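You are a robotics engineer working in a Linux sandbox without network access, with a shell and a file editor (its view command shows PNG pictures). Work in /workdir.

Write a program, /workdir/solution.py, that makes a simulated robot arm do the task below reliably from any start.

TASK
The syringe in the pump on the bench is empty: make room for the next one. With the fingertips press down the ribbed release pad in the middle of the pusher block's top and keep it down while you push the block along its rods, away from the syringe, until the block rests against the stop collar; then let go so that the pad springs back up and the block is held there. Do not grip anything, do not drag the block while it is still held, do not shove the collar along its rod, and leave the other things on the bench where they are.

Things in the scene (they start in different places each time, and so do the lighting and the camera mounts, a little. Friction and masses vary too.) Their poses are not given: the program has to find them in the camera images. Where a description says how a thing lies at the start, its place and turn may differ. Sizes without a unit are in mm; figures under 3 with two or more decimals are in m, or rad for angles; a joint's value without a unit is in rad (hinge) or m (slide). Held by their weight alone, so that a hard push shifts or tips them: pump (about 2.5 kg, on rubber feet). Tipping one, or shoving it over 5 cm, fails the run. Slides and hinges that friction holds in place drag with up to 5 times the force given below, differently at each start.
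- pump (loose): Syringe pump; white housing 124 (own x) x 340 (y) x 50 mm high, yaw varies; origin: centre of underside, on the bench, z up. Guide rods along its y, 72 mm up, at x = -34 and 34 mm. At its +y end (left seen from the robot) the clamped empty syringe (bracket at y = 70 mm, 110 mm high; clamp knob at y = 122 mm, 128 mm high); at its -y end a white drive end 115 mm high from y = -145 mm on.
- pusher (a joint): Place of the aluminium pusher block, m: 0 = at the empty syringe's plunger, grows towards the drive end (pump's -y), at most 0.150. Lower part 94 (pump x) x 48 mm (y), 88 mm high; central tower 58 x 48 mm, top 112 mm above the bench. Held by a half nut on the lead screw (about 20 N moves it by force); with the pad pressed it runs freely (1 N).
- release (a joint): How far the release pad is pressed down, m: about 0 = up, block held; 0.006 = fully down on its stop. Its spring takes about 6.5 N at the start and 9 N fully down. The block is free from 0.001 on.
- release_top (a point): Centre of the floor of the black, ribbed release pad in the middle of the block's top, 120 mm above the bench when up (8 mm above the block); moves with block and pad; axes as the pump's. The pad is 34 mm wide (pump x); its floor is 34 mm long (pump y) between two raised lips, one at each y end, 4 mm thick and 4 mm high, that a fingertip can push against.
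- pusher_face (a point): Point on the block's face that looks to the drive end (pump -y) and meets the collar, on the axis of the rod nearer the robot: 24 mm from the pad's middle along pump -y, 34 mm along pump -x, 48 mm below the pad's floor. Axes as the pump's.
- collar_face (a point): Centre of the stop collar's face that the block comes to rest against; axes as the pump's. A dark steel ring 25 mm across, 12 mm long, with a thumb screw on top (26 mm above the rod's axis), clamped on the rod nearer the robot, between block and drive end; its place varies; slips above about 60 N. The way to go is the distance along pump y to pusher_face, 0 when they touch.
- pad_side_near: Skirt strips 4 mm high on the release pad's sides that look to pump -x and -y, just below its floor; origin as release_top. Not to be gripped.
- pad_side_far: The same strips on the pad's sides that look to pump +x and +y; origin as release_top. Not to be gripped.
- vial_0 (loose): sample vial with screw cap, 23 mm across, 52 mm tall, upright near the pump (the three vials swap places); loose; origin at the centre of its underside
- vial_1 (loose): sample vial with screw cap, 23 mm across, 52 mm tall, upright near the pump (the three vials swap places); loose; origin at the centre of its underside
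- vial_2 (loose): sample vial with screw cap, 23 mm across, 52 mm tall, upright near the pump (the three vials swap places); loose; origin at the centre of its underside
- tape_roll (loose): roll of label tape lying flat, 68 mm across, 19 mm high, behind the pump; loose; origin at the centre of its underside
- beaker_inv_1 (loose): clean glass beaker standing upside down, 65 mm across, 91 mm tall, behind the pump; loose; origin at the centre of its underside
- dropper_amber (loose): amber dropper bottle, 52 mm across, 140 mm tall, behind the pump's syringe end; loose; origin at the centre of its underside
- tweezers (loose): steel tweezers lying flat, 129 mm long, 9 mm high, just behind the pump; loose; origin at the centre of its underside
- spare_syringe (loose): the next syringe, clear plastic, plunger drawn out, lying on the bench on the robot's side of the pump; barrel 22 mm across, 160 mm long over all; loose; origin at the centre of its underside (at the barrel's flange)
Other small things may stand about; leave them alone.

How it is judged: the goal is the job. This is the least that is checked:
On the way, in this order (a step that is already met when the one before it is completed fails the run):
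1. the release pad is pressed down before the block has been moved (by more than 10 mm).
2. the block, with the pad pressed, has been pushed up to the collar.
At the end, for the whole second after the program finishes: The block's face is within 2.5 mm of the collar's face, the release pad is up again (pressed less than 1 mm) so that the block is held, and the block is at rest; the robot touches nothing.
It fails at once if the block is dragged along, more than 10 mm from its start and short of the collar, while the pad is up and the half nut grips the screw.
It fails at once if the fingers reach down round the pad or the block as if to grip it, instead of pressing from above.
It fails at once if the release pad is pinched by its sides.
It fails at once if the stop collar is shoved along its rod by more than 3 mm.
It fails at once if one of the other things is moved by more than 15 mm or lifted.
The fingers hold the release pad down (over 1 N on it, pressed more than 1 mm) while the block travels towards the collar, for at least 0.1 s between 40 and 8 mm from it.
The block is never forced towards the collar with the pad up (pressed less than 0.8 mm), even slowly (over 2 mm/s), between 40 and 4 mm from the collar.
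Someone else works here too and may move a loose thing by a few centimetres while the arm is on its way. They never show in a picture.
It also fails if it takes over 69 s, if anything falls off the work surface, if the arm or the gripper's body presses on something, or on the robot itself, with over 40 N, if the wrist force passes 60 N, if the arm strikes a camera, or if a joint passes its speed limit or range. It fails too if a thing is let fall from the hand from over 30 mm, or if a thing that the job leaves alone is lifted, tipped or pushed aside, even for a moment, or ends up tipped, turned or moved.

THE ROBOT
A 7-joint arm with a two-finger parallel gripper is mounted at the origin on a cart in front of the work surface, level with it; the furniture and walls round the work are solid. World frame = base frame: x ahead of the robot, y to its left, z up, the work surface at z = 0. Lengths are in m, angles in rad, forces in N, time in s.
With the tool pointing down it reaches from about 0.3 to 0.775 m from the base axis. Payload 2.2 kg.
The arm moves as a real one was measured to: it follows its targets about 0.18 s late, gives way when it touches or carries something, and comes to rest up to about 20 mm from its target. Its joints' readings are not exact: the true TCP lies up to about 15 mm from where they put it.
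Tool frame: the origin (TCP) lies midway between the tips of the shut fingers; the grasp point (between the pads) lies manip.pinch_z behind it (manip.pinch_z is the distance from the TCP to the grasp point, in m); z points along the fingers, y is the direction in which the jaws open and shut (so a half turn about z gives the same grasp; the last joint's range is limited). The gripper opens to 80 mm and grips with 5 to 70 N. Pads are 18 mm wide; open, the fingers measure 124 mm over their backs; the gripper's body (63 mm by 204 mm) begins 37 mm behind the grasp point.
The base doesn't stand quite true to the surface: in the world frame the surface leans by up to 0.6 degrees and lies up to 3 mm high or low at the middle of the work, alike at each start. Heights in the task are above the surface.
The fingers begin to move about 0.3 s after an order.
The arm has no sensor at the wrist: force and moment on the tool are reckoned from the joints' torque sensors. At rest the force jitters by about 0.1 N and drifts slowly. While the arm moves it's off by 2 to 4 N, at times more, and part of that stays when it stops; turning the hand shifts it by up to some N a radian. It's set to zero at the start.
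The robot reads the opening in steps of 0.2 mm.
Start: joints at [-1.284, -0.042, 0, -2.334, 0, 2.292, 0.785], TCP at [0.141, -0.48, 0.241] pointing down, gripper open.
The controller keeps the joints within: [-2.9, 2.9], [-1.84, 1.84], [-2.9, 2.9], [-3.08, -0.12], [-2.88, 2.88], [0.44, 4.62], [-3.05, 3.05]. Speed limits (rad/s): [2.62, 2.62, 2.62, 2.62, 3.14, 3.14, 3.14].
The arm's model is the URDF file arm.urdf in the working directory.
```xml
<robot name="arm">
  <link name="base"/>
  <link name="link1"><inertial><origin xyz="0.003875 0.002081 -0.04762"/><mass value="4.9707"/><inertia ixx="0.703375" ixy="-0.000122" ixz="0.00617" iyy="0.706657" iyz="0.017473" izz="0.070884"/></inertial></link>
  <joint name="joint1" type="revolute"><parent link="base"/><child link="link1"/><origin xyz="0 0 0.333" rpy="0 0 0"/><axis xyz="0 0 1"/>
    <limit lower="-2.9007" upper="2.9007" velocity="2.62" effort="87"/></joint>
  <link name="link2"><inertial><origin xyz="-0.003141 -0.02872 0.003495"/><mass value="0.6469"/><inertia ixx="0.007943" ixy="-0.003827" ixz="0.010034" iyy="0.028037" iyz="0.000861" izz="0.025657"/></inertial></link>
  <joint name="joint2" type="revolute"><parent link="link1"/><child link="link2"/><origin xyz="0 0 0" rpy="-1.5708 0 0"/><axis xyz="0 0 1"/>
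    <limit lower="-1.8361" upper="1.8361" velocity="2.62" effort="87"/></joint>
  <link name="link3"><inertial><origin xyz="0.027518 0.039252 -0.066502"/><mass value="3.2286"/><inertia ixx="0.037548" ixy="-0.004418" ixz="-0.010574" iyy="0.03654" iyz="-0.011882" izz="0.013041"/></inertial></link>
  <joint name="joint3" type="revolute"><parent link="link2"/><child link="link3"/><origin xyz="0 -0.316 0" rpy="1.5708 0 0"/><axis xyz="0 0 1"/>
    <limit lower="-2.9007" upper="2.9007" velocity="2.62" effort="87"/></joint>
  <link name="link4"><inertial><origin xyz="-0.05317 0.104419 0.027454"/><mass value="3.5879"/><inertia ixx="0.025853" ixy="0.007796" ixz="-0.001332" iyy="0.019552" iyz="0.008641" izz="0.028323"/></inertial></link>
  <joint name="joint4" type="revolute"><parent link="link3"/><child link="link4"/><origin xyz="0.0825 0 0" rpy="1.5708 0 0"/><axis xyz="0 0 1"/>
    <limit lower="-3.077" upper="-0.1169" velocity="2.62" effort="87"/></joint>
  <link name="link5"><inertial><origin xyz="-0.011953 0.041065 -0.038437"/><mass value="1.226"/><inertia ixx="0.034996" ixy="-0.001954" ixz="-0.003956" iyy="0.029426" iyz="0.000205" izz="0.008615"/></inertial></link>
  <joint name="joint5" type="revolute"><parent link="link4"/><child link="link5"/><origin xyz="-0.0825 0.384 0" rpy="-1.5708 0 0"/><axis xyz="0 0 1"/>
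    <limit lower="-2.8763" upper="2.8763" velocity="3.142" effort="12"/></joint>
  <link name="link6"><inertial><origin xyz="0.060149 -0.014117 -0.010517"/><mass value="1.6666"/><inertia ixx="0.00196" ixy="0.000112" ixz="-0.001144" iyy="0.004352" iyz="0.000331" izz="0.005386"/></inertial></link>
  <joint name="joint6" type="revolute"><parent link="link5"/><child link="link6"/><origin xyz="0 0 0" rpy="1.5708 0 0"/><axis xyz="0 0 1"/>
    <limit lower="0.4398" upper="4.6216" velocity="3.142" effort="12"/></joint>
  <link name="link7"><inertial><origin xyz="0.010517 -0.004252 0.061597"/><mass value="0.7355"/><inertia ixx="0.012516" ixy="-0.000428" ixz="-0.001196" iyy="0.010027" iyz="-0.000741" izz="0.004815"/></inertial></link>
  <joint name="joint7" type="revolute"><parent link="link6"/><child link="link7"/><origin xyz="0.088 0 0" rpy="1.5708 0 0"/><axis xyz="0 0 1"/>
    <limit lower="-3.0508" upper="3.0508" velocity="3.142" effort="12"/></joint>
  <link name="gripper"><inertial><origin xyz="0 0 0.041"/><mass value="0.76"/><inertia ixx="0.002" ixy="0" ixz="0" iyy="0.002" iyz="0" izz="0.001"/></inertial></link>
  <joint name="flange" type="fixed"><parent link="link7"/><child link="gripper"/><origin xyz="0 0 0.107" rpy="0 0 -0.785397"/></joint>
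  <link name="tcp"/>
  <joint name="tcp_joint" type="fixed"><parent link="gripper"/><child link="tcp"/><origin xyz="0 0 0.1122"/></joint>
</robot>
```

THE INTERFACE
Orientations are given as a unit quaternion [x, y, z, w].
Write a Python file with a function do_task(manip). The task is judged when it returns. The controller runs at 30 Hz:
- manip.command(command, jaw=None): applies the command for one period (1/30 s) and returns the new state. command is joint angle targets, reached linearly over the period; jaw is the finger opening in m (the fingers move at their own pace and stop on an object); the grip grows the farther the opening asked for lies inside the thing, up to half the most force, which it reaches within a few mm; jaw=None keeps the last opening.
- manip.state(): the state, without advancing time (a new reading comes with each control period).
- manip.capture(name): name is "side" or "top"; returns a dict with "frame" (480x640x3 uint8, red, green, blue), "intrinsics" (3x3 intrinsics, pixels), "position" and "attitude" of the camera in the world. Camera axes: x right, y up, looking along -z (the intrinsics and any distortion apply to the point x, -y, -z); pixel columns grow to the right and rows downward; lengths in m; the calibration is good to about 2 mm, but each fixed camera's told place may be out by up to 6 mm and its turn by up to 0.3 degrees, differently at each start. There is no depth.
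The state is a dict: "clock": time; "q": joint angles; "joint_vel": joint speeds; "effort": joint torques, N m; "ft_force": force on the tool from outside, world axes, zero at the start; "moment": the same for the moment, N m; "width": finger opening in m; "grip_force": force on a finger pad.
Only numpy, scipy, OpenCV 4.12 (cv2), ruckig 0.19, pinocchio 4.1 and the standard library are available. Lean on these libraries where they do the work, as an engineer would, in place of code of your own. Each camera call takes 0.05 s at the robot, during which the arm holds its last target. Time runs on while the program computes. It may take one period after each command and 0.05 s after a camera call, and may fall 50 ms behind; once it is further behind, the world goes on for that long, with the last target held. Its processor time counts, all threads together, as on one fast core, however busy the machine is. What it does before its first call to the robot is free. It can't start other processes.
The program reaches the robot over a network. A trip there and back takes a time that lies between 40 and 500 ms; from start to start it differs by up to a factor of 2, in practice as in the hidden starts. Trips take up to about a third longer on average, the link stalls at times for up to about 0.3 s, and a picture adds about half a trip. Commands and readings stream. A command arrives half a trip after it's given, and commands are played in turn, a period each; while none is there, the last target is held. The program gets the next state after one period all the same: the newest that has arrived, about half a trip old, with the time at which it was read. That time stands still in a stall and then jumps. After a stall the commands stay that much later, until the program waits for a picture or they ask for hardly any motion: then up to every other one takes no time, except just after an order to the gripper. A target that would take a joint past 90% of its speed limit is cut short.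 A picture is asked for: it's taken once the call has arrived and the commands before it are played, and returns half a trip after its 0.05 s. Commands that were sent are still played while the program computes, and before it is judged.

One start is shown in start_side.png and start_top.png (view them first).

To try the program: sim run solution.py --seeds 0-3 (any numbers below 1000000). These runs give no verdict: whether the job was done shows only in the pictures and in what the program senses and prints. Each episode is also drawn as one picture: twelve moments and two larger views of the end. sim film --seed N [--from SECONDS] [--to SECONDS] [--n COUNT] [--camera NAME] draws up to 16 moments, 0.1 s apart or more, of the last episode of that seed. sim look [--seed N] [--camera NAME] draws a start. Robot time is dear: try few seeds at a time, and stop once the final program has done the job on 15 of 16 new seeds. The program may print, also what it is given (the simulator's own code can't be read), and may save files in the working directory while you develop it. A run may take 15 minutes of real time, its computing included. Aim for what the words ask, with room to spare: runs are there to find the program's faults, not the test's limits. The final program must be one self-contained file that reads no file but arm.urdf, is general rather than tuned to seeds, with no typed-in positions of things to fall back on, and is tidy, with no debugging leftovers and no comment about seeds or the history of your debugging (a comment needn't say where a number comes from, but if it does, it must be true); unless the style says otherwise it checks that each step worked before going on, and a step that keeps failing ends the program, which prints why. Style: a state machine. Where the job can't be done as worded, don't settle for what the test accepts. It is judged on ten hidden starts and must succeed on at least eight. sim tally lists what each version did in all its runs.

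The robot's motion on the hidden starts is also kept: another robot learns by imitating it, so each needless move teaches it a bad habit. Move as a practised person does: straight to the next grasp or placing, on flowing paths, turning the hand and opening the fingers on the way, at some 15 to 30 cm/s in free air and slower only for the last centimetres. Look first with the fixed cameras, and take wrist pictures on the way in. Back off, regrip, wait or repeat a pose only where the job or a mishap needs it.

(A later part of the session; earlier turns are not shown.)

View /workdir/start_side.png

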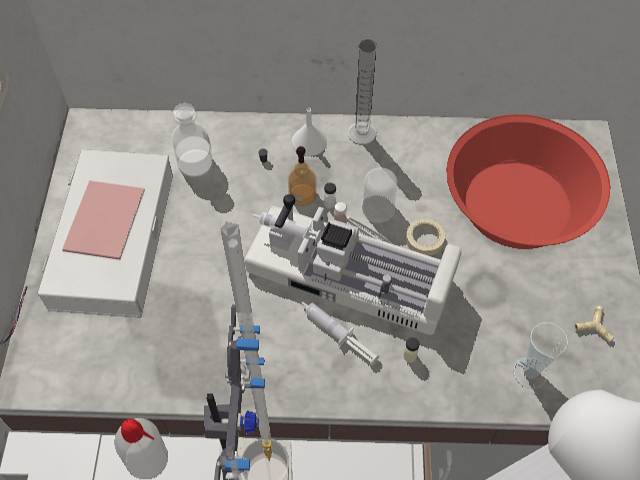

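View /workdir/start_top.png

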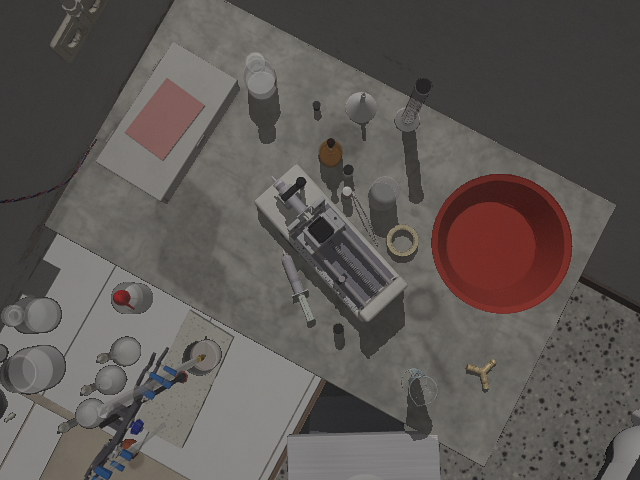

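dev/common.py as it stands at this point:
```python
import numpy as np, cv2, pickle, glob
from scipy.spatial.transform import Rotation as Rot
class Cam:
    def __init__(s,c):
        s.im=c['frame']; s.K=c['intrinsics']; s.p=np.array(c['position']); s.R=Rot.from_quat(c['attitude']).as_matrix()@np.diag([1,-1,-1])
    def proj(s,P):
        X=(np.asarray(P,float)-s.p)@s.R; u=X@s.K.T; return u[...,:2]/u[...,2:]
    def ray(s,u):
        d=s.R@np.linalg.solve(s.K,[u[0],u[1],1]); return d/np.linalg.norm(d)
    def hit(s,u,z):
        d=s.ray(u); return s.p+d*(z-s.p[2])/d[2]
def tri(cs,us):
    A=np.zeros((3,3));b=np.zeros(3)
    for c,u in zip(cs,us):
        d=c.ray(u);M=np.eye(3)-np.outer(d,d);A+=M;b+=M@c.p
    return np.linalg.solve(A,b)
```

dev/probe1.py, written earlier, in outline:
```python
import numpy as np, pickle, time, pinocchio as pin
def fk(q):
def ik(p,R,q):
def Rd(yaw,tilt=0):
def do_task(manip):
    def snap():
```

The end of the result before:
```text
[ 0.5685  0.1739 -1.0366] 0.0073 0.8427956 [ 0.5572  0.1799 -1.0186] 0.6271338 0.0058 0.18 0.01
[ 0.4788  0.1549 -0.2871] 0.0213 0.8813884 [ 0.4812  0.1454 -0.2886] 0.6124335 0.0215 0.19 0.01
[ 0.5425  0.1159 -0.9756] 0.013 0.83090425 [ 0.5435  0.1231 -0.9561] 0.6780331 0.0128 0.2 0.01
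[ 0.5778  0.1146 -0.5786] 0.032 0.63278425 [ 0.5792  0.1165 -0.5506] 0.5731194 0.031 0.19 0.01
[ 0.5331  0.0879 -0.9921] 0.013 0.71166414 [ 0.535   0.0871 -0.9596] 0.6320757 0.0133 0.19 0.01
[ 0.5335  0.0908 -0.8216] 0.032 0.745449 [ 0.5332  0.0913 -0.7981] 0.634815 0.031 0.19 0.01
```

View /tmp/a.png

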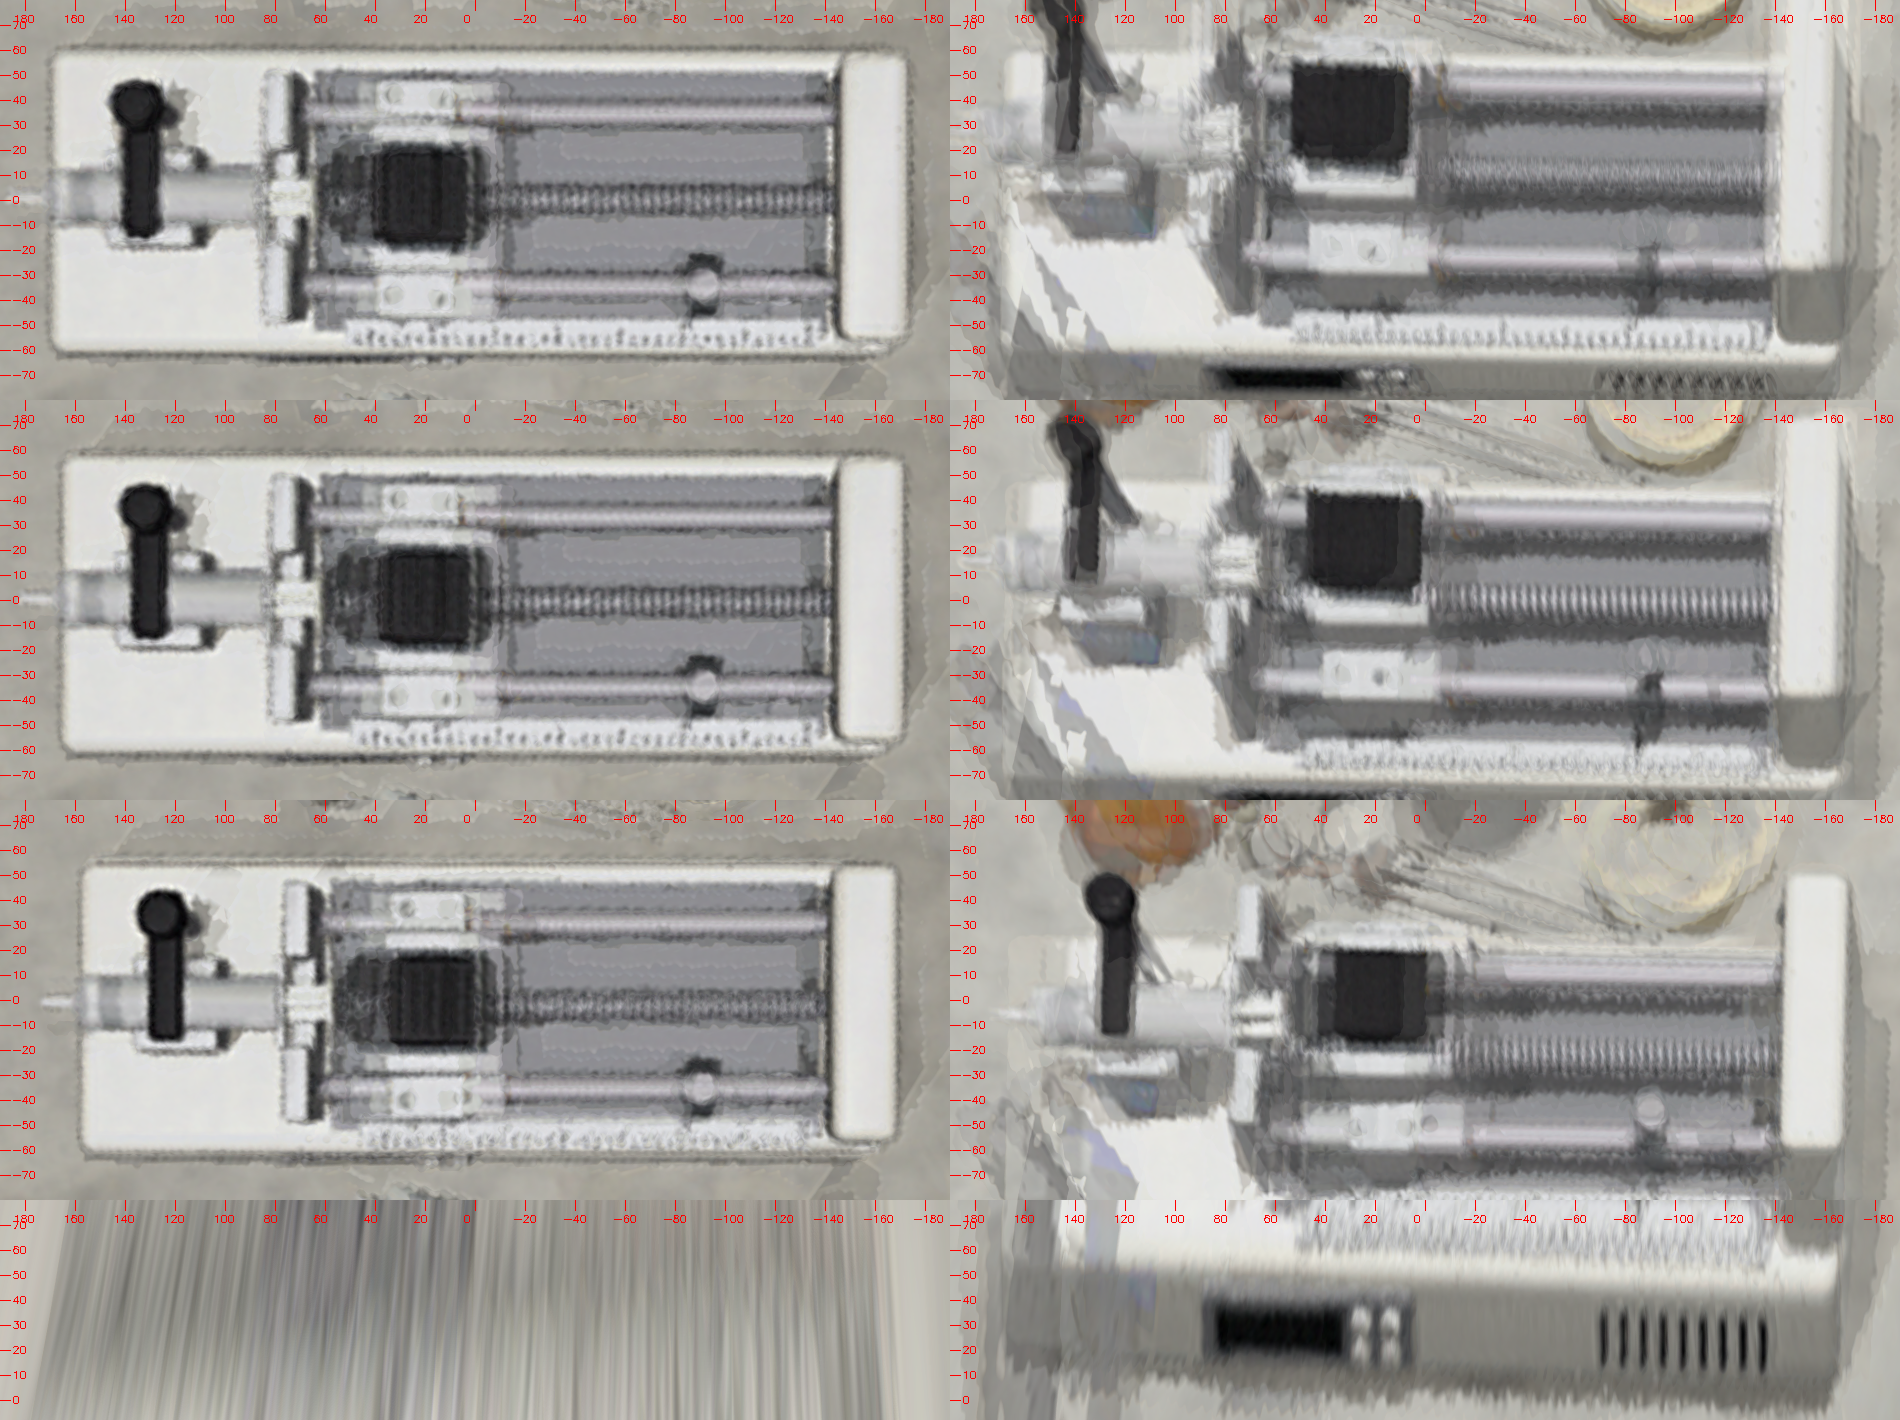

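```bash
cd /workdir; cat > /tmp/a.py <<'E'
import sys; sys.path.insert(0,'dev')
from common import *
from probe1 import *
cam=np.array([-0.015,0.43,1.23])
def clear(q,P):
    pin.forwardKinematics(M,D,q); o=D.oMi[5]
    pts=[(o.act(np.array([0,y,0.])),.056) for y in np.linspace(0,.08,5)]+[(o.act(np.array([0,.09,z])),.035) for z in np.linspace(-.15,0,5)]+[(o.act(np.array([0,0,z])),.06) for z in np.linspace(-.38,-.22,5)]
    d=(cam-P)/np.linalg.norm(cam-P)
    return min(np.linalg.norm(np.cross(p-P,d))-r for p,r in pts)
for P in ([.567,.18],[.485,.17],[.6,.14],[.5,.08],[.55,.22]):
  for q3 in (0,.9):
   for tilt in (.25,.32):
    out=[]
    q=np.array([.3,.3,0,-2.1,0,2.4,2.2])
    for az in range(-120,21,20):
        a=np.radians(az); R=pin.exp3(tilt*np.array([-np.sin(a),np.cos(a),0]))@Rd(-.8)
        for q3_ in np.linspace(q[2],q3,5):
            q[2]=q3_; q=ik(np.array(P+[.18]),R,q)
        out.append(round(clear(q,np.array(P+[.18]))*1e3))
    print(P,q3,tilt,out)
E
python /tmp/a.py
cat > /tmp/b.py <<'E'
import sys,pickle; sys.path.insert(0,'dev')
from probe1 import *
np.set_printoptions(suppress=True,linewidth=200,precision=3)
log,pics=pickle.load(open('data/probe1.pkl','rb'))
for i in (124,175,226,282,338):
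    qc,s=log[min(i,len(log)-1)]; print(qc-s['q'], s['effort']-pin.computeGeneralizedGravity(M,D,s['q']),s['ft_force'],s['moment'])
E
python /tmp/b.py
```

```text
[0.567, 0.18] 0 0.25 [-36, -20, -3, 10, 18, 18, 7, -7]
[0.567, 0.18] 0 0.32 [-31, -10, 11, 25, 34, 30, 16, -2]
[0.567, 0.18] 0.9 0.25 [7, 4, 9, 16, 20, 20, 16, 6]
[0.567, 0.18] 0.9 0.32 [10, 8, 18, 28, 35, 35, 30, 20]
[0.485, 0.17] 0 0.25 [-31, -26, -13, -2, 5, 7, 3, -9]
[0.485, 0.17] 0 0.32 [-31, -16, 2, 15, 22, 24, 14, -3]
[0.485, 0.17] 0.9 0.25 [-21, -19, -9, 0, 5, 5, 1, -9]
[0.485, 0.17] 0.9 0.32 [-23, -13, 2, 14, 21, 22, 16, 5]
[0.6, 0.14] 0 0.25 [-30, -10, 7, 19, 27, 21, 10, -5]
[0.6, 0.14] 0 0.32 [-24, 0, 20, 35, 41, 31, 15, -3]
[0.6, 0.14] 0.9 0.25 [8, 9, 16, 23, 27, 27, 22, 12]
[0.6, 0.14] 0.9 0.32 [12, 14, 25, 36, 42, 42, 37, 25]
[0.5, 0.08] 0 0.25 [-30, -12, 3, 13, 18, 18, 10, -4]
[0.5, 0.08] 0 0.32 [-22, 1, 19, 30, 35, 34, 19, 1]
[0.5, 0.08] 0.9 0.25 [-27, -12, 2, 11, 15, 14, 7, -4]
[0.5, 0.08] 0.9 0.32 [-21, 0, 16, 26, 31, 30, 23, 10]
[0.55, 0.22] 0 0.25 [-35, -27, -11, 2, 11, 15, 5, -8]
[0.55, 0.22] 0 0.32 [-33, -18, 3, 18, 28, 27, 14, -3]
[0.55, 0.22] 0.9 0.25 [12, 5, 7, 12, 16, 16, 12, 3]
[0.55, 0.22] 0.9 0.32 [16, 8, 14, 24, 30, 31, 27, 17]
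[ 0.006  0.012 -0.003  0.035 -0.    -0.03   0.024] [-0.092 -1.534 -0.445  3.761  0.121  0.23   0.543] [-1.996  0.4   -0.791] [0.099 0.338 0.033]
[ 0.006 -0.006 -0.003  0.001 -0.     0.011  0.024] [-0.234 -2.377 -0.594  2.262  0.118  1.164  0.556] [-1.25   0.875 -1.16 ] [0.187 0.186 0.043]
[ 0.003 -0.005 -0.003  0.001  0.     0.009 -0.018] [-0.021 -3.21  -0.253  4.905 -0.128  2.683 -0.295] [-6.983 -1.493 -0.42 ] [-0.204  1.161  0.228]
[-0.005  0.005  0.003  0.018  0.014 -0.013  0.017] [-1.25  -0.929 -0.807  2.307  0.918  0.471  0.55 ] [-1.877  0.587  0.19 ] [-0.195  0.13   0.118]
[-0.    -0.011  0.002 -0.003 -0.021 -0.007  0.032] [-0.287 -2.953 -0.246  2.021 -0.894  0.351  0.548] [-1.046  0.313 -2.232] [ 0.49   0.346 -0.016]
```

```bash
cd /workdir; cat > dev/probe2.py <<'E'
import sys; sys.path.insert(0,'/workdir/dev')
exec(open('/workdir/dev/vis.py').read()); exec(open('/workdir/dev/probe1.py').read())
def do_task(manip):
    log=[];pics=[]
    s=manip.state(); q=s['q'].copy()
    def snap():
        pics.append({n:manip.capture(n) for n in ('side','top')}); pics[-1]['state']=manip.state()
    snap(); pose,py,sc=find(View(pics[0]['top'])); print(pose,py,sc)
    pad=shifted(pose,0,py)[:2]; cam=pics[0]['side']['position']; a=np.arctan2(pad[1]-cam[1],pad[0]-cam[0])
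    p,R=fk(q); cur=np.r_[p,np.arctan2(R[1,0],R[0,0]),0]
    def go(t,T,wait=15):
        nonlocal cur,q
        t=np.array(t,float); n=int(T*30)
        for i in range(1,n+wait+1):
            u=min(i/n,1); x=cur+(t-cur)*u**3*(10-15*u+6*u*u)
            q=ik(x[:3],pin.exp3(x[4]*np.array([-np.sin(a),np.cos(a),0]))@Rd(x[3]),q); s=manip.command(q,0.0); log.append((q.copy(),s))
        cur=t; print(t.round(3), (fk(s['q'])[0]-t[:3]).round(4), s['ft_force'].round(2), (s['q']-q).round(4), s['width'])
    go([*pad,0.195,pose[2],.36],3.5); snap()
    if abs(pose[2]+1.03)<.03:
        go([*pad,0.14,pose[2],0],1.2); go([*pad,0.09,pose[2],0],3,30); 
        go([*shifted(pose,0,-.08)[:2],0.09,pose[2],0],4,30);go([*shifted(pose,0,-.08)[:2],0.19,pose[2],0],2); snap()
    pickle.dump((log,pics),open(f'data/probe2_{pose[2]:.2f}.pkl','wb'))
E
sim run dev/probe2.py --seeds 0-3; ls data
```

```text
seed 0: ran (20.88 s, 0.2 s of it while the program computed)
  peaks (forces smoothed over 0.04 s; joint_speed as a share of its limit): {'wrist_N': 21.78, 'joint_speed': 0.4}
  printed:
    [ 0.56849254  0.17386521 -1.03659265] 0.007250000000000008 0.8427956
    [ 0.575  0.178  0.195 -1.037  0.36 ] [-0.005  -0.0051 -0.0062] [-3.32  0.21  0.56] [-0.0023 -0.0146  0.0023 -0.0393 -0.0157  0.0321 -0.0205] 0.00048
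    [ 0.575  0.178  0.14  -1.037  0.   ] [ 0.0018  0.0015 -0.009 ] [-1.95  0.84 -1.12] [-0.0038  0.0293  0.0023  0.0246  0.0212 -0.0148 -0.0324] 0.00048
    [ 0.575  0.178  0.09  -1.037  0.   ] [0.0025 0.0028 0.0299] [-4.48  0.85 17.24] [-0.0015 -0.0565  0.0023 -0.0011  0.0212 -0.0418 -0.0303] 0.00048
    [ 0.5    0.133  0.09  -1.037  0.   ] [0.0161 0.0117 0.0298] [-1.32  1.45 20.79] [ 0.0131 -0.0394 -0.0007  0.0354  0.0161 -0.0383  0.0089] 0.00048
    [ 0.5    0.133  0.19  -1.037  0.   ] [ 0.0012  0.0057 -0.0095] [-2.15  0.05 -0.04] [ 0.0087  0.0244 -0.0009  0.0026  0.0144  0.0233  0.0089] 0.00048
seed 1: ran (7.48 s, 0.21 s of it while the program computed)
  peaks (forces smoothed over 0.04 s; joint_speed as a share of its limit): {'wrist_N': 0.56, 'joint_speed': 0.4}
  printed:
    [ 0.47878961  0.15492486 -0.28709265] 0.021250000000000005 0.8813884
    [ 0.485  0.175  0.195 -0.287  0.36 ] [-0.0047 -0.0049 -0.0055] [ 3.5   4.27 -1.45] [-0.     -0.013   0.0019 -0.0335 -0.0202  0.0321  0.0196] 0.00048
seed 2: ran (7.88 s, 0.21 s of it while the program computed)
  peaks (forces smoothed over 0.04 s; joint_speed as a share of its limit): {'wrist_N': 0.58, 'joint_speed': 0.36}
  printed:
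    [ 0.54252925  0.11591451 -0.97559265] 0.013000000000000006 0.83090425
    [ 0.553  0.123  0.195 -0.976  0.36 ] [-0.0058 -0.0049 -0.0063] [-0.03 -0.5  -0.33] [-0.0025 -0.0143  0.002  -0.0387 -0.0154  0.0329 -0.0203] 0.00048
seed 3: ran (7.94 s, 0.21 s of it while the program computed)
  peaks (forces smoothed over 0.04 s; joint_speed as a share of its limit): {'wrist_N': 0.6, 'joint_speed': 0.37}
  printed:
    [ 0.57777578  0.11457645 -0.57859265] 0.032 0.63278425
    [ 0.595  0.141  0.195 -0.579  0.36 ] [-0.0056 -0.0048 -0.0065] [-1.05  0.52 -1.96] [-0.0019 -0.0168  0.0022 -0.0438 -0.0159  0.0353 -0.0191] 0.00048
seed 0 drawn, picture: /workdir/pics/film_11_0.png
seed 1 drawn, picture: /workdir/pics/film_11_1.png
seed 2 drawn, picture: /workdir/pics/film_11_2.png
seed 3 drawn, picture: /workdir/pics/film_11_3.png
4 run
grab_1799212926682353383.pkl
grab_1799212926823939624.pkl
grab_1799212926933048752.pkl
grab_1799212927061811484.pkl
grab_1799212931084517581.pkl
grab_1799212931233816188.pkl
probe1.pkl
probe2_-0.29.pkl
probe2_-0.58.pkl
probe2_-0.98.pkl
probe2_-1.04.pkl
```

```bash
cd /workdir; cat > /tmp/a.py <<'E'
import sys; sys.path.insert(0,'dev')
from common import *
from probe1 import fk
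r=[]
for f in sorted(glob.glob('data/probe2*')):
    log,pics=pickle.load(open(f,'rb')); p=pics[1]
    c=Cam(p['side']); t=fk(p['state']['q'])[0]; u=c.proj(t).astype(int)
    x0,y0=u[0]-50,u[1]-40
    z=cv2.resize(c.im[y0:y0+85,x0:x0+100,::-1],None,fx=8,fy=8,interpolation=cv2.INTER_CUBIC)
    v=((c.proj(t)-[x0,y0]+.5)*8).astype(int); cv2.circle(z,tuple(map(int,v)),3,(0,0,255),-1); r.append(z)
cv2.imwrite('/tmp/a.png',np.vstack([np.hstack(r[:2]),np.hstack(r[2:])]))
cv2.imwrite('/tmp/b.png',cv2.resize(np.hstack([pics[2][n]['frame'][150:400,150:450,::-1] for n in('side','top')]),None,fx=3,fy=3,interpolation=cv2.INTER_CUBIC))
np.set_printoptions(suppress=True,linewidth=200)
y=-1.0366; Rz=Rot.from_rotvec([0,0,y]).as_matrix(); o=np.array([.5747,.1776,0])
for i in range(120,len(log),5):
    qc,s=log[i]; print(i,round(s['clock'],2),((fk(qc)[0]-o)@Rz*1e3).round(1),((fk(s['q'])[0]-o)@Rz*1e3).round(1),(s['ft_force']@Rz).round(1),(s['moment']@Rz).round(2))
E
python /tmp/a.py
```

View /tmp/a.png

View /tmp/b.png

```text
120 5.59 [  0.1   0.  195. ] [  1.9  -6.8 188.9] [-2.  -3.1  0.5] [-0.14 -0.05  0.13]
125 5.75 [  0.1   0.  193. ] [  1.9  -6.8 188.9] [-1.9 -3.   0.5] [-0.14 -0.04  0.13]
130 5.92 [  0.1   0.  185.6] [  1.9  -6.8 188.9] [-1.9 -2.9  0.5] [-0.13 -0.06  0.13]
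135 6.09 [  0.1   0.  173.2] [  1.8  -6.8 188.9] [-2.  -2.6 -0.1] [-0.09 -0.04  0.13]
140 6.26 [  0.1   0.  159.1] [  1.6  -2.4 186.6] [-1.5 -2.   0.6] [-0.03 -0.06  0.09]
145 6.42 [  0.1   0.  147.4] [  2.5   3.7 172.9] [-2.3 -2.1  1.6] [-0.06  0.16  0.11]
150 6.58 [  0.1   0.  141.2] [  2.5   6.8 154.5] [-2.3 -1.9  0.1] [-0.1   0.19  0.09]
155 6.76 [  0.1   0.  140. ] [  1.1   6.6 138.8] [-2.7 -2.9 -0.7] [-0.35  0.34  0.09]
160 6.92 [  0.1   0.  140. ] [ -0.1   4.6 131.2] [-2.2 -2.  -0.4] [-0.22  0.3   0.07]
165 7.09 [  0.1   0.  140. ] [ -0.3   2.7 129.6] [-2.2 -2.3 -0.6] [-0.32  0.36  0.07]
170 7.26 [  0.1   0.  140. ] [ -0.3   2.3 131. ] [-1.7 -1.2 -1.1] [-0.17  0.29  0.05]
175 7.42 [  0.1   0.  139.9] [ -0.3   2.4 131.7] [-1.1 -2.  -1. ] [-0.3   0.15  0.02]
180 7.59 [  0.1   0.  139.4] [ -0.4   2.3 131.6] [-1.2 -1.2 -1. ] [-0.18  0.2   0.03]
185 7.76 [  0.1   0.  138.2] [ -0.4   2.2 131.5] [-1.4 -0.8 -1.1] [-0.11  0.22  0.04]
190 7.92 [  0.1   0.  136.2] [ -0.4   2.1 131.4] [-1.2 -0.7 -1.2] [-0.08  0.18  0.04]
195 8.09 [  0.1   0.  133.3] [ -0.5   1.8 131. ] [-1.7 -0.6 -0.5] [-0.05  0.28  0.07]
200 8.26 [  0.1   0.  129.5] [ -0.6   1.2 130.1] [-1.5 -1.9 -0.2] [-0.28  0.25  0.05]
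205 8.43 [  0.1   0.  125.1] [ -0.8   0.4 128.9] [-1.7 -2.4  0.1] [-0.34  0.28  0.05]
210 8.58 [  0.1   0.  120.2] [ -1.   -0.7 127.3] [-1.6 -1.1 -0.4] [-0.11  0.24  0.05]
215 8.76 [  0.1   0.  115. ] [ -1.   -0.6 126.6] [-2.2 -1.9  2.2] [-0.3   0.4   0.05]
220 8.93 [  0.1   0.  109.8] [ -1.   -0.7 126. ] [-2.6 -2.5  4.9] [-0.41  0.49  0.07]
225 9.09 [  0.1   0.  104.9] [ -1.   -0.7 125.2] [-2.6 -3.8  6. ] [-0.65  0.49  0.04]
230 9.26 [  0.1   0.  100.5] [ -1.   -0.7 122.5] [-2.8 -3.5  8.3] [-0.55  0.53  0.06]
235 9.43 [ 0.1  0.  96.7] [ -1.    0.1 120.3] [-2.4 -3.9  8.1] [-0.68  0.46  0.06]
240 9.59 [ 0.1  0.  93.8] [ -1.1   1.  120.1] [-2.9 -3.8 11.9] [-0.71  0.61  0.05]
245 9.76 [ 0.1  0.  91.8] [ -1.1   1.9 120.1] [-2.1 -3.9 13.6] [-0.76  0.47  0.02]
250 9.93 [ 0.1  0.  90.6] [ -1.1   2.6 120. ] [-2.3 -3.7 16.5] [-0.7   0.51  0.03]
255 10.09 [ 0.1  0.  90.1] [ -1.1   3.1 120. ] [-3.3 -3.7 16.9] [-0.75  0.7   0.07]
260 10.26 [ 0.1  0.  90. ] [ -1.1   3.4 119.9] [-2.8 -3.5 17. ] [-0.74  0.59  0.04]
265 10.43 [ 0.1  0.  90. ] [ -1.1   3.6 119.9] [-2.8 -3.3 17.3] [-0.7   0.61  0.04]
270 10.59 [ 0.1  0.  90. ] [ -1.1   3.6 119.9] [-3.1 -3.2 17.3] [-0.7   0.65  0.05]
275 10.76 [ 0.1  0.  90. ] [ -1.1   3.6 119.9] [-3.  -3.3 17.2] [-0.69  0.64  0.05]
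280 10.93 [ 0.1  0.  90. ] [ -1.1   3.6 119.9] [-3.1 -3.3 17.2] [-0.7   0.65  0.05]
285 11.09 [ 0.1  0.  90. ] [ -1.1   3.6 119.9] [-3.1 -3.2 17.3] [-0.69  0.64  0.05]
290 11.26 [ 0.1  0.  90. ] [ -1.1   3.6 119.9] [-3.  -3.4 17.2] [-0.71  0.65  0.05]
295 11.43 [ 0.1 -0.1 90. ] [ -1.1   3.6 119.9] [-3.  -3.4 17.2] [-0.72  0.65  0.06]
300 11.59 [ 0.1 -0.4 90. ] [ -1.1   3.6 119.9] [-3.1 -3.3 17.3] [-0.71  0.66  0.05]
305 11.76 [ 0.1 -1.4 90. ] [ -1.1   3.6 119.9] [-3.1 -3.3 17.2] [-0.71  0.65  0.05]
310 11.93 [ 0.1 -3.1 90. ] [ -1.1   3.6 119.9] [-3.1 -3.3 17.2] [-0.7   0.64  0.05]
315 12.09 [ 0.1 -5.6 90. ] [ -1.1   3.6 119.9] [-3.  -3.2 17.3] [-0.7   0.65  0.06]
320 12.26 [ 0.1 -9.  90. ] [ -1.1   3.7 119.9] [-4.  -3.4 18.4] [-0.74  0.85  0.08]
325 12.43 [  0.1 -13.3  90. ] [ -1.1   3.9 119.8] [-4.5 -3.6 20.2] [-0.8   0.94  0.08]
330 12.59 [  0.1 -18.3  90. ] [ -1.1   4.  119.8] [-4.7 -1.5 20.7] [-0.38  0.98  0.07]
335 12.76 [  0.1 -24.   90. ] [ -1.1   3.8 119.8] [-4.9  0.5 20.7] [0.02 1.03 0.07]
340 12.93 [  0.1 -30.2  90. ] [ -1.3   1.8 119.8] [-1.8 -0.1 20.4] [-0.11  0.44  0.01]
345 13.09 [  0.1 -36.8  90. ] [ -1.3  -2.6 119.8] [-2.8  0.2 20.5] [-0.05  0.59  0.07]
350 13.26 [  0.1 -43.6  90. ] [ -1.4  -8.2 119.8] [-2.2 -1.  19.7] [-0.3   0.51  0.04]
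355 13.43 [  0.1 -50.4  90. ] [ -1.4 -14.5 119.8] [-3.8 -0.2 20.4] [-0.13  0.76  0.15]
360 13.58 [  0.1 -57.   90. ] [ -1.5 -20.6 119.8] [-1.4  0.2 20.7] [-0.04  0.34  0.04]
365 13.76 [  0.1 -63.2  90. ] [ -1.5 -27.6 119.8] [-2.5  0.6 20. ] [-0.02  0.54  0.1 ]
370 13.93 [  0.1 -68.9  90. ] [ -1.6 -34.2 119.8] [-2.5 -0.9 20.8] [-0.24  0.56  0.1 ]
375 14.09 [  0.1 -74.   90. ] [ -1.6 -40.5 119.8] [-2.8 -0.5 21.1] [-0.15  0.58  0.12]
380 14.26 [  0.1 -78.2  90. ] [ -1.7 -46.4 119.8] [-3.2 -0.1 21.2] [-0.08  0.67  0.14]
385 14.42 [  0.1 -81.6  90. ] [ -1.7 -51.4 119.8] [-2.1  0.  21.4] [-0.07  0.45  0.1 ]
390 14.59 [  0.1 -84.1  90. ] [ -1.7 -56.3 119.8] [-2.3 -0.4 20.3] [-0.19  0.51  0.11]
395 14.76 [  0.1 -85.8  90. ] [ -1.8 -60.1 119.8] [-2.4 -0.  20.4] [-0.12  0.53  0.11]
400 14.93 [  0.1 -86.8  90. ] [ -1.8 -63.  119.8] [-2.1  0.1 20.8] [-0.08  0.47  0.1 ]
405 15.09 [  0.1 -87.2  90. ] [ -1.8 -65.2 119.8] [-2.7 -0.5 21.9] [-0.13  0.55  0.14]
410 15.26 [  0.1 -87.2  90. ] [ -1.8 -66.5 119.8] [-2.2 -0.6 21.6] [-0.16  0.48  0.12]
415 15.43 [  0.1 -87.2  90. ] [ -1.8 -67.2 119.8] [-1.9 -0.4 20.9] [-0.18  0.43  0.12]
420 15.59 [  0.1 -87.2  90. ] [ -1.8 -67.4 119.8] [-1.8 -0.8 20.9] [-0.23  0.41  0.09]
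425 15.76 [  0.1 -87.2  90. ] [ -1.8 -67.4 119.8] [-1.8 -0.3 20.8] [-0.18  0.42  0.1 ]
430 15.93 [  0.1 -87.2  90. ] [ -1.8 -67.4 119.8] [-1.9 -0.4 20.7] [-0.18  0.43  0.1 ]
435 16.09 [  0.1 -87.2  90. ] [ -1.8 -67.5 119.8] [-1.9 -0.4 20.8] [-0.17  0.43  0.1 ]
440 16.25 [  0.1 -87.2  90. ] [ -1.8 -67.5 119.8] [-1.9 -0.4 20.8] [-0.17  0.43  0.11]
445 16.43 [  0.1 -87.2  90.5] [ -1.8 -67.4 119.8] [-2.  -0.4 20.8] [-0.19  0.44  0.11]
450 16.59 [  0.1 -87.2  93.5] [ -1.8 -67.4 119.8] [-1.9 -0.4 20.8] [-0.18  0.44  0.11]
455 16.76 [  0.1 -87.2 100.4] [ -1.8 -67.5 119.9] [-2.1 -0.3 20.1] [-0.17  0.45  0.11]
460 16.93 [  0.1 -87.2 111. ] [ -1.8 -67.8 119.9] [-1. -0. 18.] [-0.11  0.27  0.07]
465 17.09 [  0.1 -87.2 124.7] [ -1.8 -68.8 120.1] [-2.   0.3 15.1] [0.03 0.39 0.1 ]
470 17.26 [  0.1 -87.2 140. ] [ -1.7 -70.8 120.4] [-0.8 -0.3  7.2] [-0.1   0.17  0.05]
475 17.42 [  0.1 -87.2 155.3] [ -1.7 -73.2 123.4] [-1.  -0.6  5.3] [-0.1   0.18  0.07]
480 17.59 [  0.1 -87.2 169. ] [ -1.8 -74.1 130.1] [-1.7  4.9 -7.7] [1.17 0.29 0.06]
485 17.76 [  0.1 -87.2 179.6] [ -2.3 -76.3 133.8] [-2.  -1.5 -1.8] [-0.25  0.37  0.08]
490 17.92 [  0.1 -87.2 186.5] [ -3.3 -80.5 149.5] [-1.8 -1.5 -0.2] [-0.23  0.32  0.07]
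495 18.09 [  0.1 -87.2 189.5] [ -3.7 -81.7 167.8] [-1.3 -2.3  0.3] [-0.34  0.23  0.03]
500 18.26 [  0.1 -87.2 190. ] [ -4.  -82.6 177. ] [-1.4 -2.4 -0.3] [-0.39  0.24  0.04]
505 18.42 [  0.1 -87.2 190. ] [ -4.2 -83.1 180. ] [-0.9 -2.3 -0.3] [-0.37  0.15  0.02]
510 18.59 [  0.1 -87.2 190. ] [ -4.2 -83.3 180.5] [-0.9 -1.7  0.3] [-0.22  0.14  0.  ]
515 18.76 [  0.1 -87.2 190. ] [ -4.2 -83.3 180.5] [-1.1 -1.8 -0. ] [-0.25  0.18  0.03]
```

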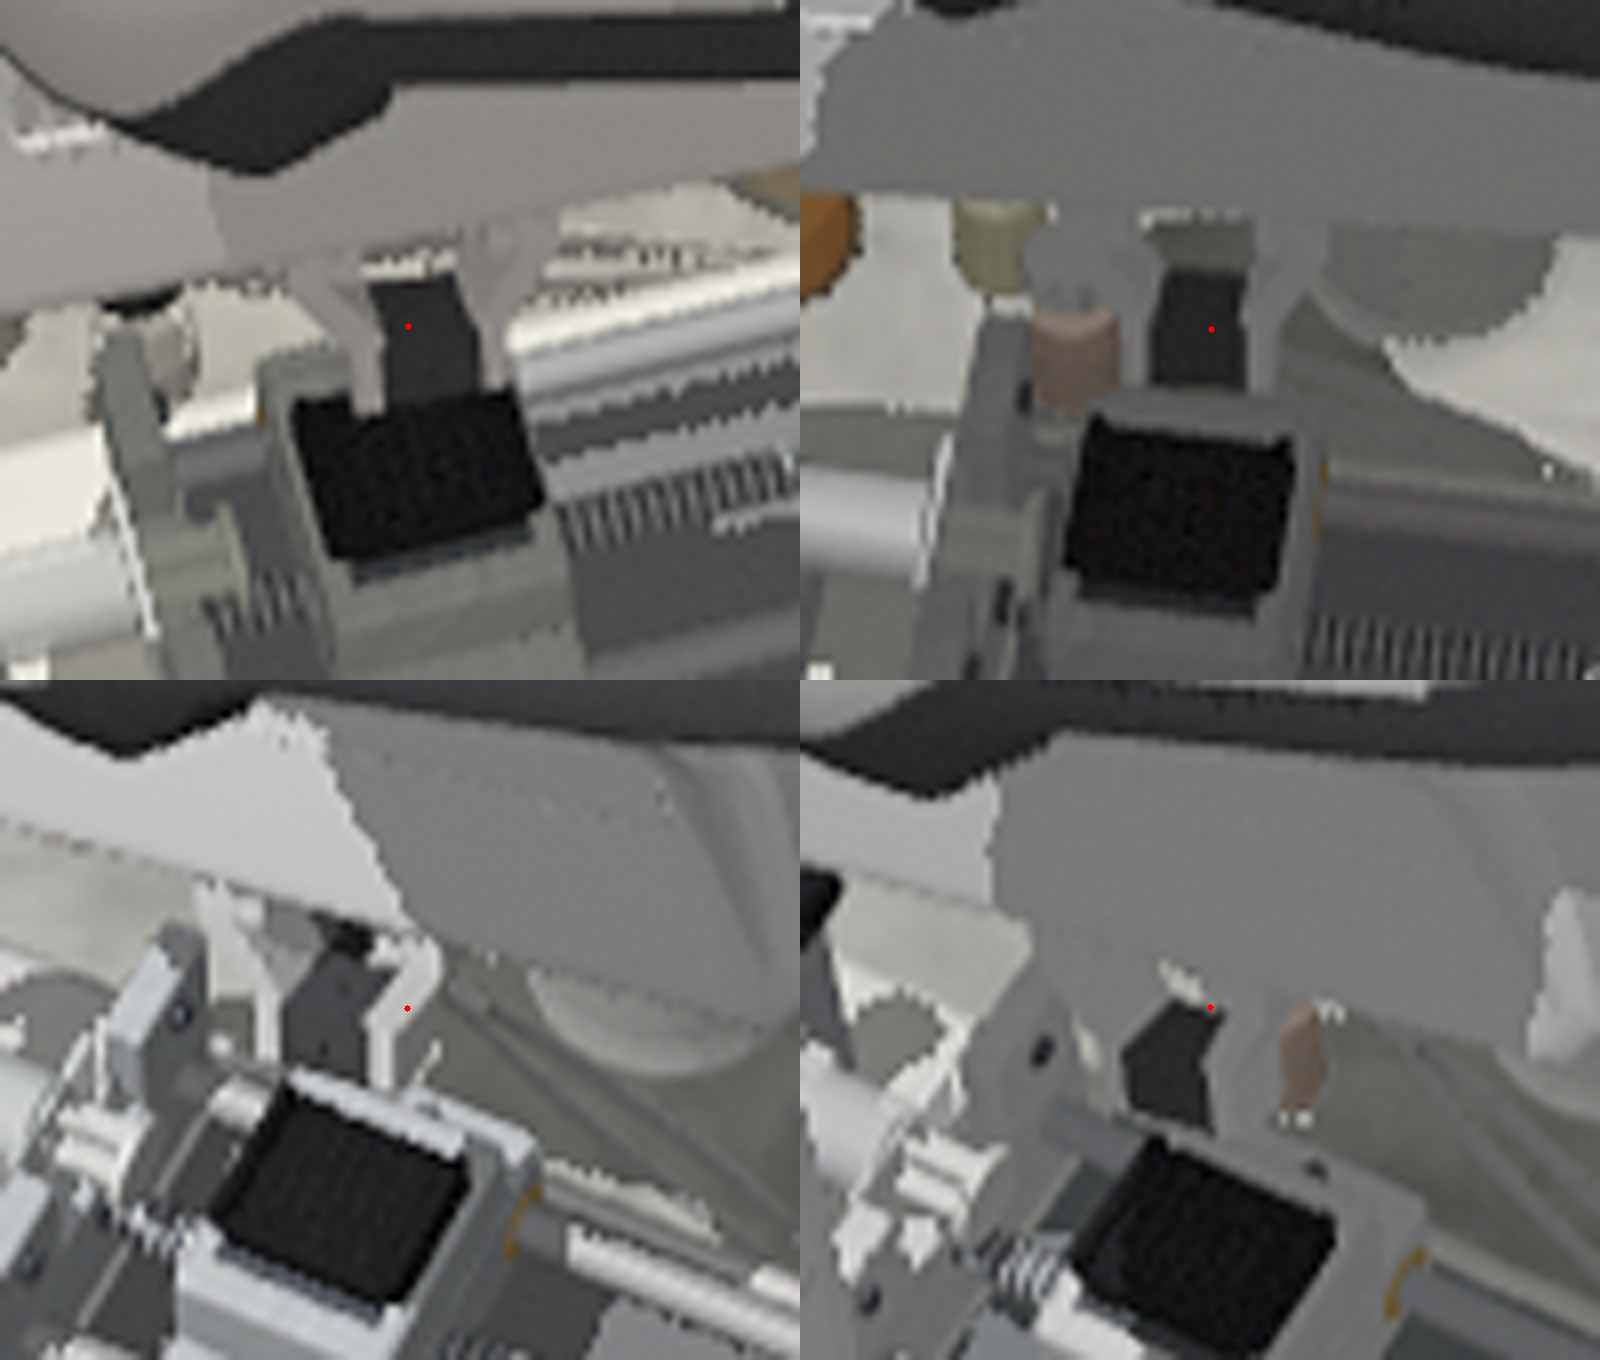

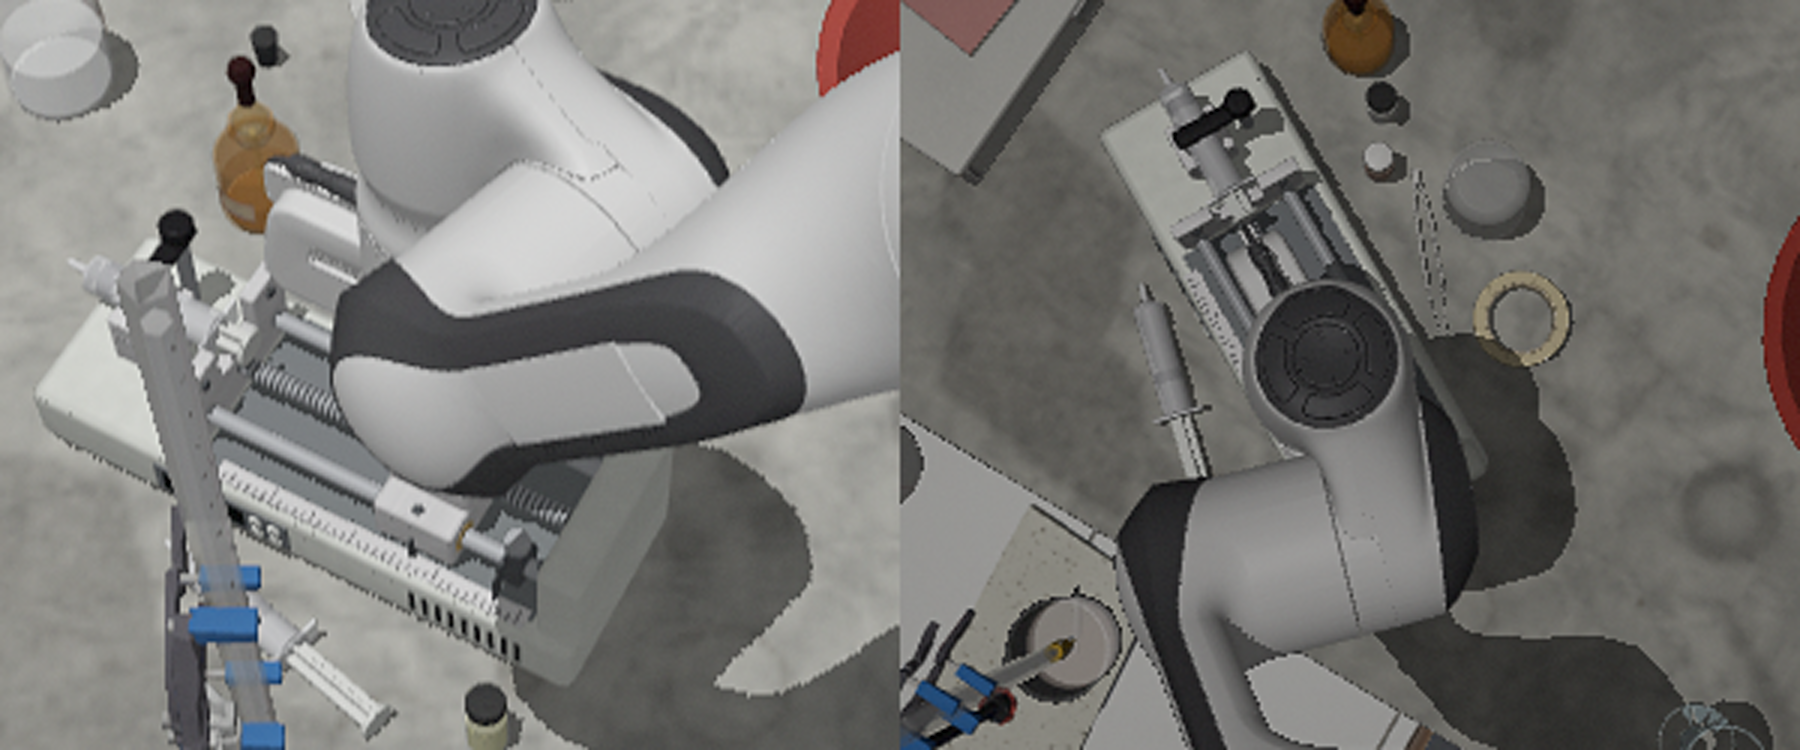

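```bash
cd /workdir; cat > /tmp/b.py <<'E'
import sys,pickle,glob; sys.path.insert(0,'dev')
from probe1 import *
np.set_printoptions(suppress=True,linewidth=200,precision=3)
A=[];b=[]
for f in glob.glob('data/probe*'):
    log,pics=pickle.load(open(f,'rb'))
    for i in range(14,len(log)):
        qc,s=log[i]
        if np.abs(qc-log[i-13][0]).max()<2e-3 and np.abs(s['q']-log[i-2][1]['q']).max()<2e-3:
            e=qc-s['q']; J=pin.computeFrameJacobian(M,D,s['q'],M.getFrameId('gripper'),pin.LOCAL_WORLD_ALIGNED)
            Y=pin.computeJointTorqueRegressor(M,D,s['q'],np.zeros(7),np.zeros(7))[:,60:64]
            A.append(np.c_[np.diag(e),J[:3].T@J[:3]@e,J[3:].T@J[3:]@e,Y]); b.append(s['effort']-pin.computeGeneralizedGravity(M,D,s['q']))
A=np.vstack(A);b=np.hstack(b); x=np.linalg.lstsq(A,b,rcond=None)[0]; print(len(b)//7,x,(A@x-b).reshape(-1,7).std(0),b.reshape(-1,7).std(0))
# friction while moving
for f in sorted(glob.glob('data/probe*')):
    log,pics=pickle.load(open(f,'rb'))
    T=np.array([s['effort']-pin.computeGeneralizedGravity(M,D,s['q'])+pin.computeFrameJacobian(M,D,s['q'],F,pin.LOCAL_WORLD_ALIGNED).T@np.r_[0,0,s['ft_force'][2]*(s['ft_force'][2]>4),0,0,0] for _,s in log]); V=np.array([s['joint_vel'] for _,s in log])
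    print(f)
    for sg in (1,-1): print(np.array([np.median(T[(sg*V[:,j]>.015)&(sg*V[:,j]<.4),j]) if ((sg*V[:,j]>.015)&(sg*V[:,j]<.4)).any() else np.nan for j in range(7)]))
E
python /tmp/b.py
```

```text
153 [ 44.562  43.19  106.165  21.543  21.943  22.326   6.969 376.494  18.928   0.057   0.001  -0.087   0.108] [0.257 0.37  0.287 0.555 0.128 0.296 0.093] [0.679 5.405 0.421 4.009 0.564 0.746 0.372]
data/probe1.pkl
[ 0.259 -1.442    nan  3.791  0.921  1.054  0.53 ]
[-1.748 -2.593 -2.104  0.665 -0.733  0.235 -0.279]
data/probe2_-0.29.pkl
[-1.734 -0.994    nan  1.213  0.877    nan  0.673]
[   nan -2.671    nan  0.29  -0.821 -0.808    nan]
data/probe2_-0.58.pkl
[ 0.542 -1.624    nan  3.249  1.011    nan  0.459]
[   nan -2.837    nan  0.356 -0.773 -0.372    nan]
data/probe2_-0.98.pkl
[ 0.368 -1.339    nan  2.446  1.019    nan  0.547]
[   nan -2.524    nan  0.009 -0.765 -0.617    nan]
data/probe2_-1.04.pkl
[-0.183 -1.231    nan  3.544  1.016  1.425  0.558]
[-2.475 -3.357    nan  1.124 -0.756  0.105    nan]
```

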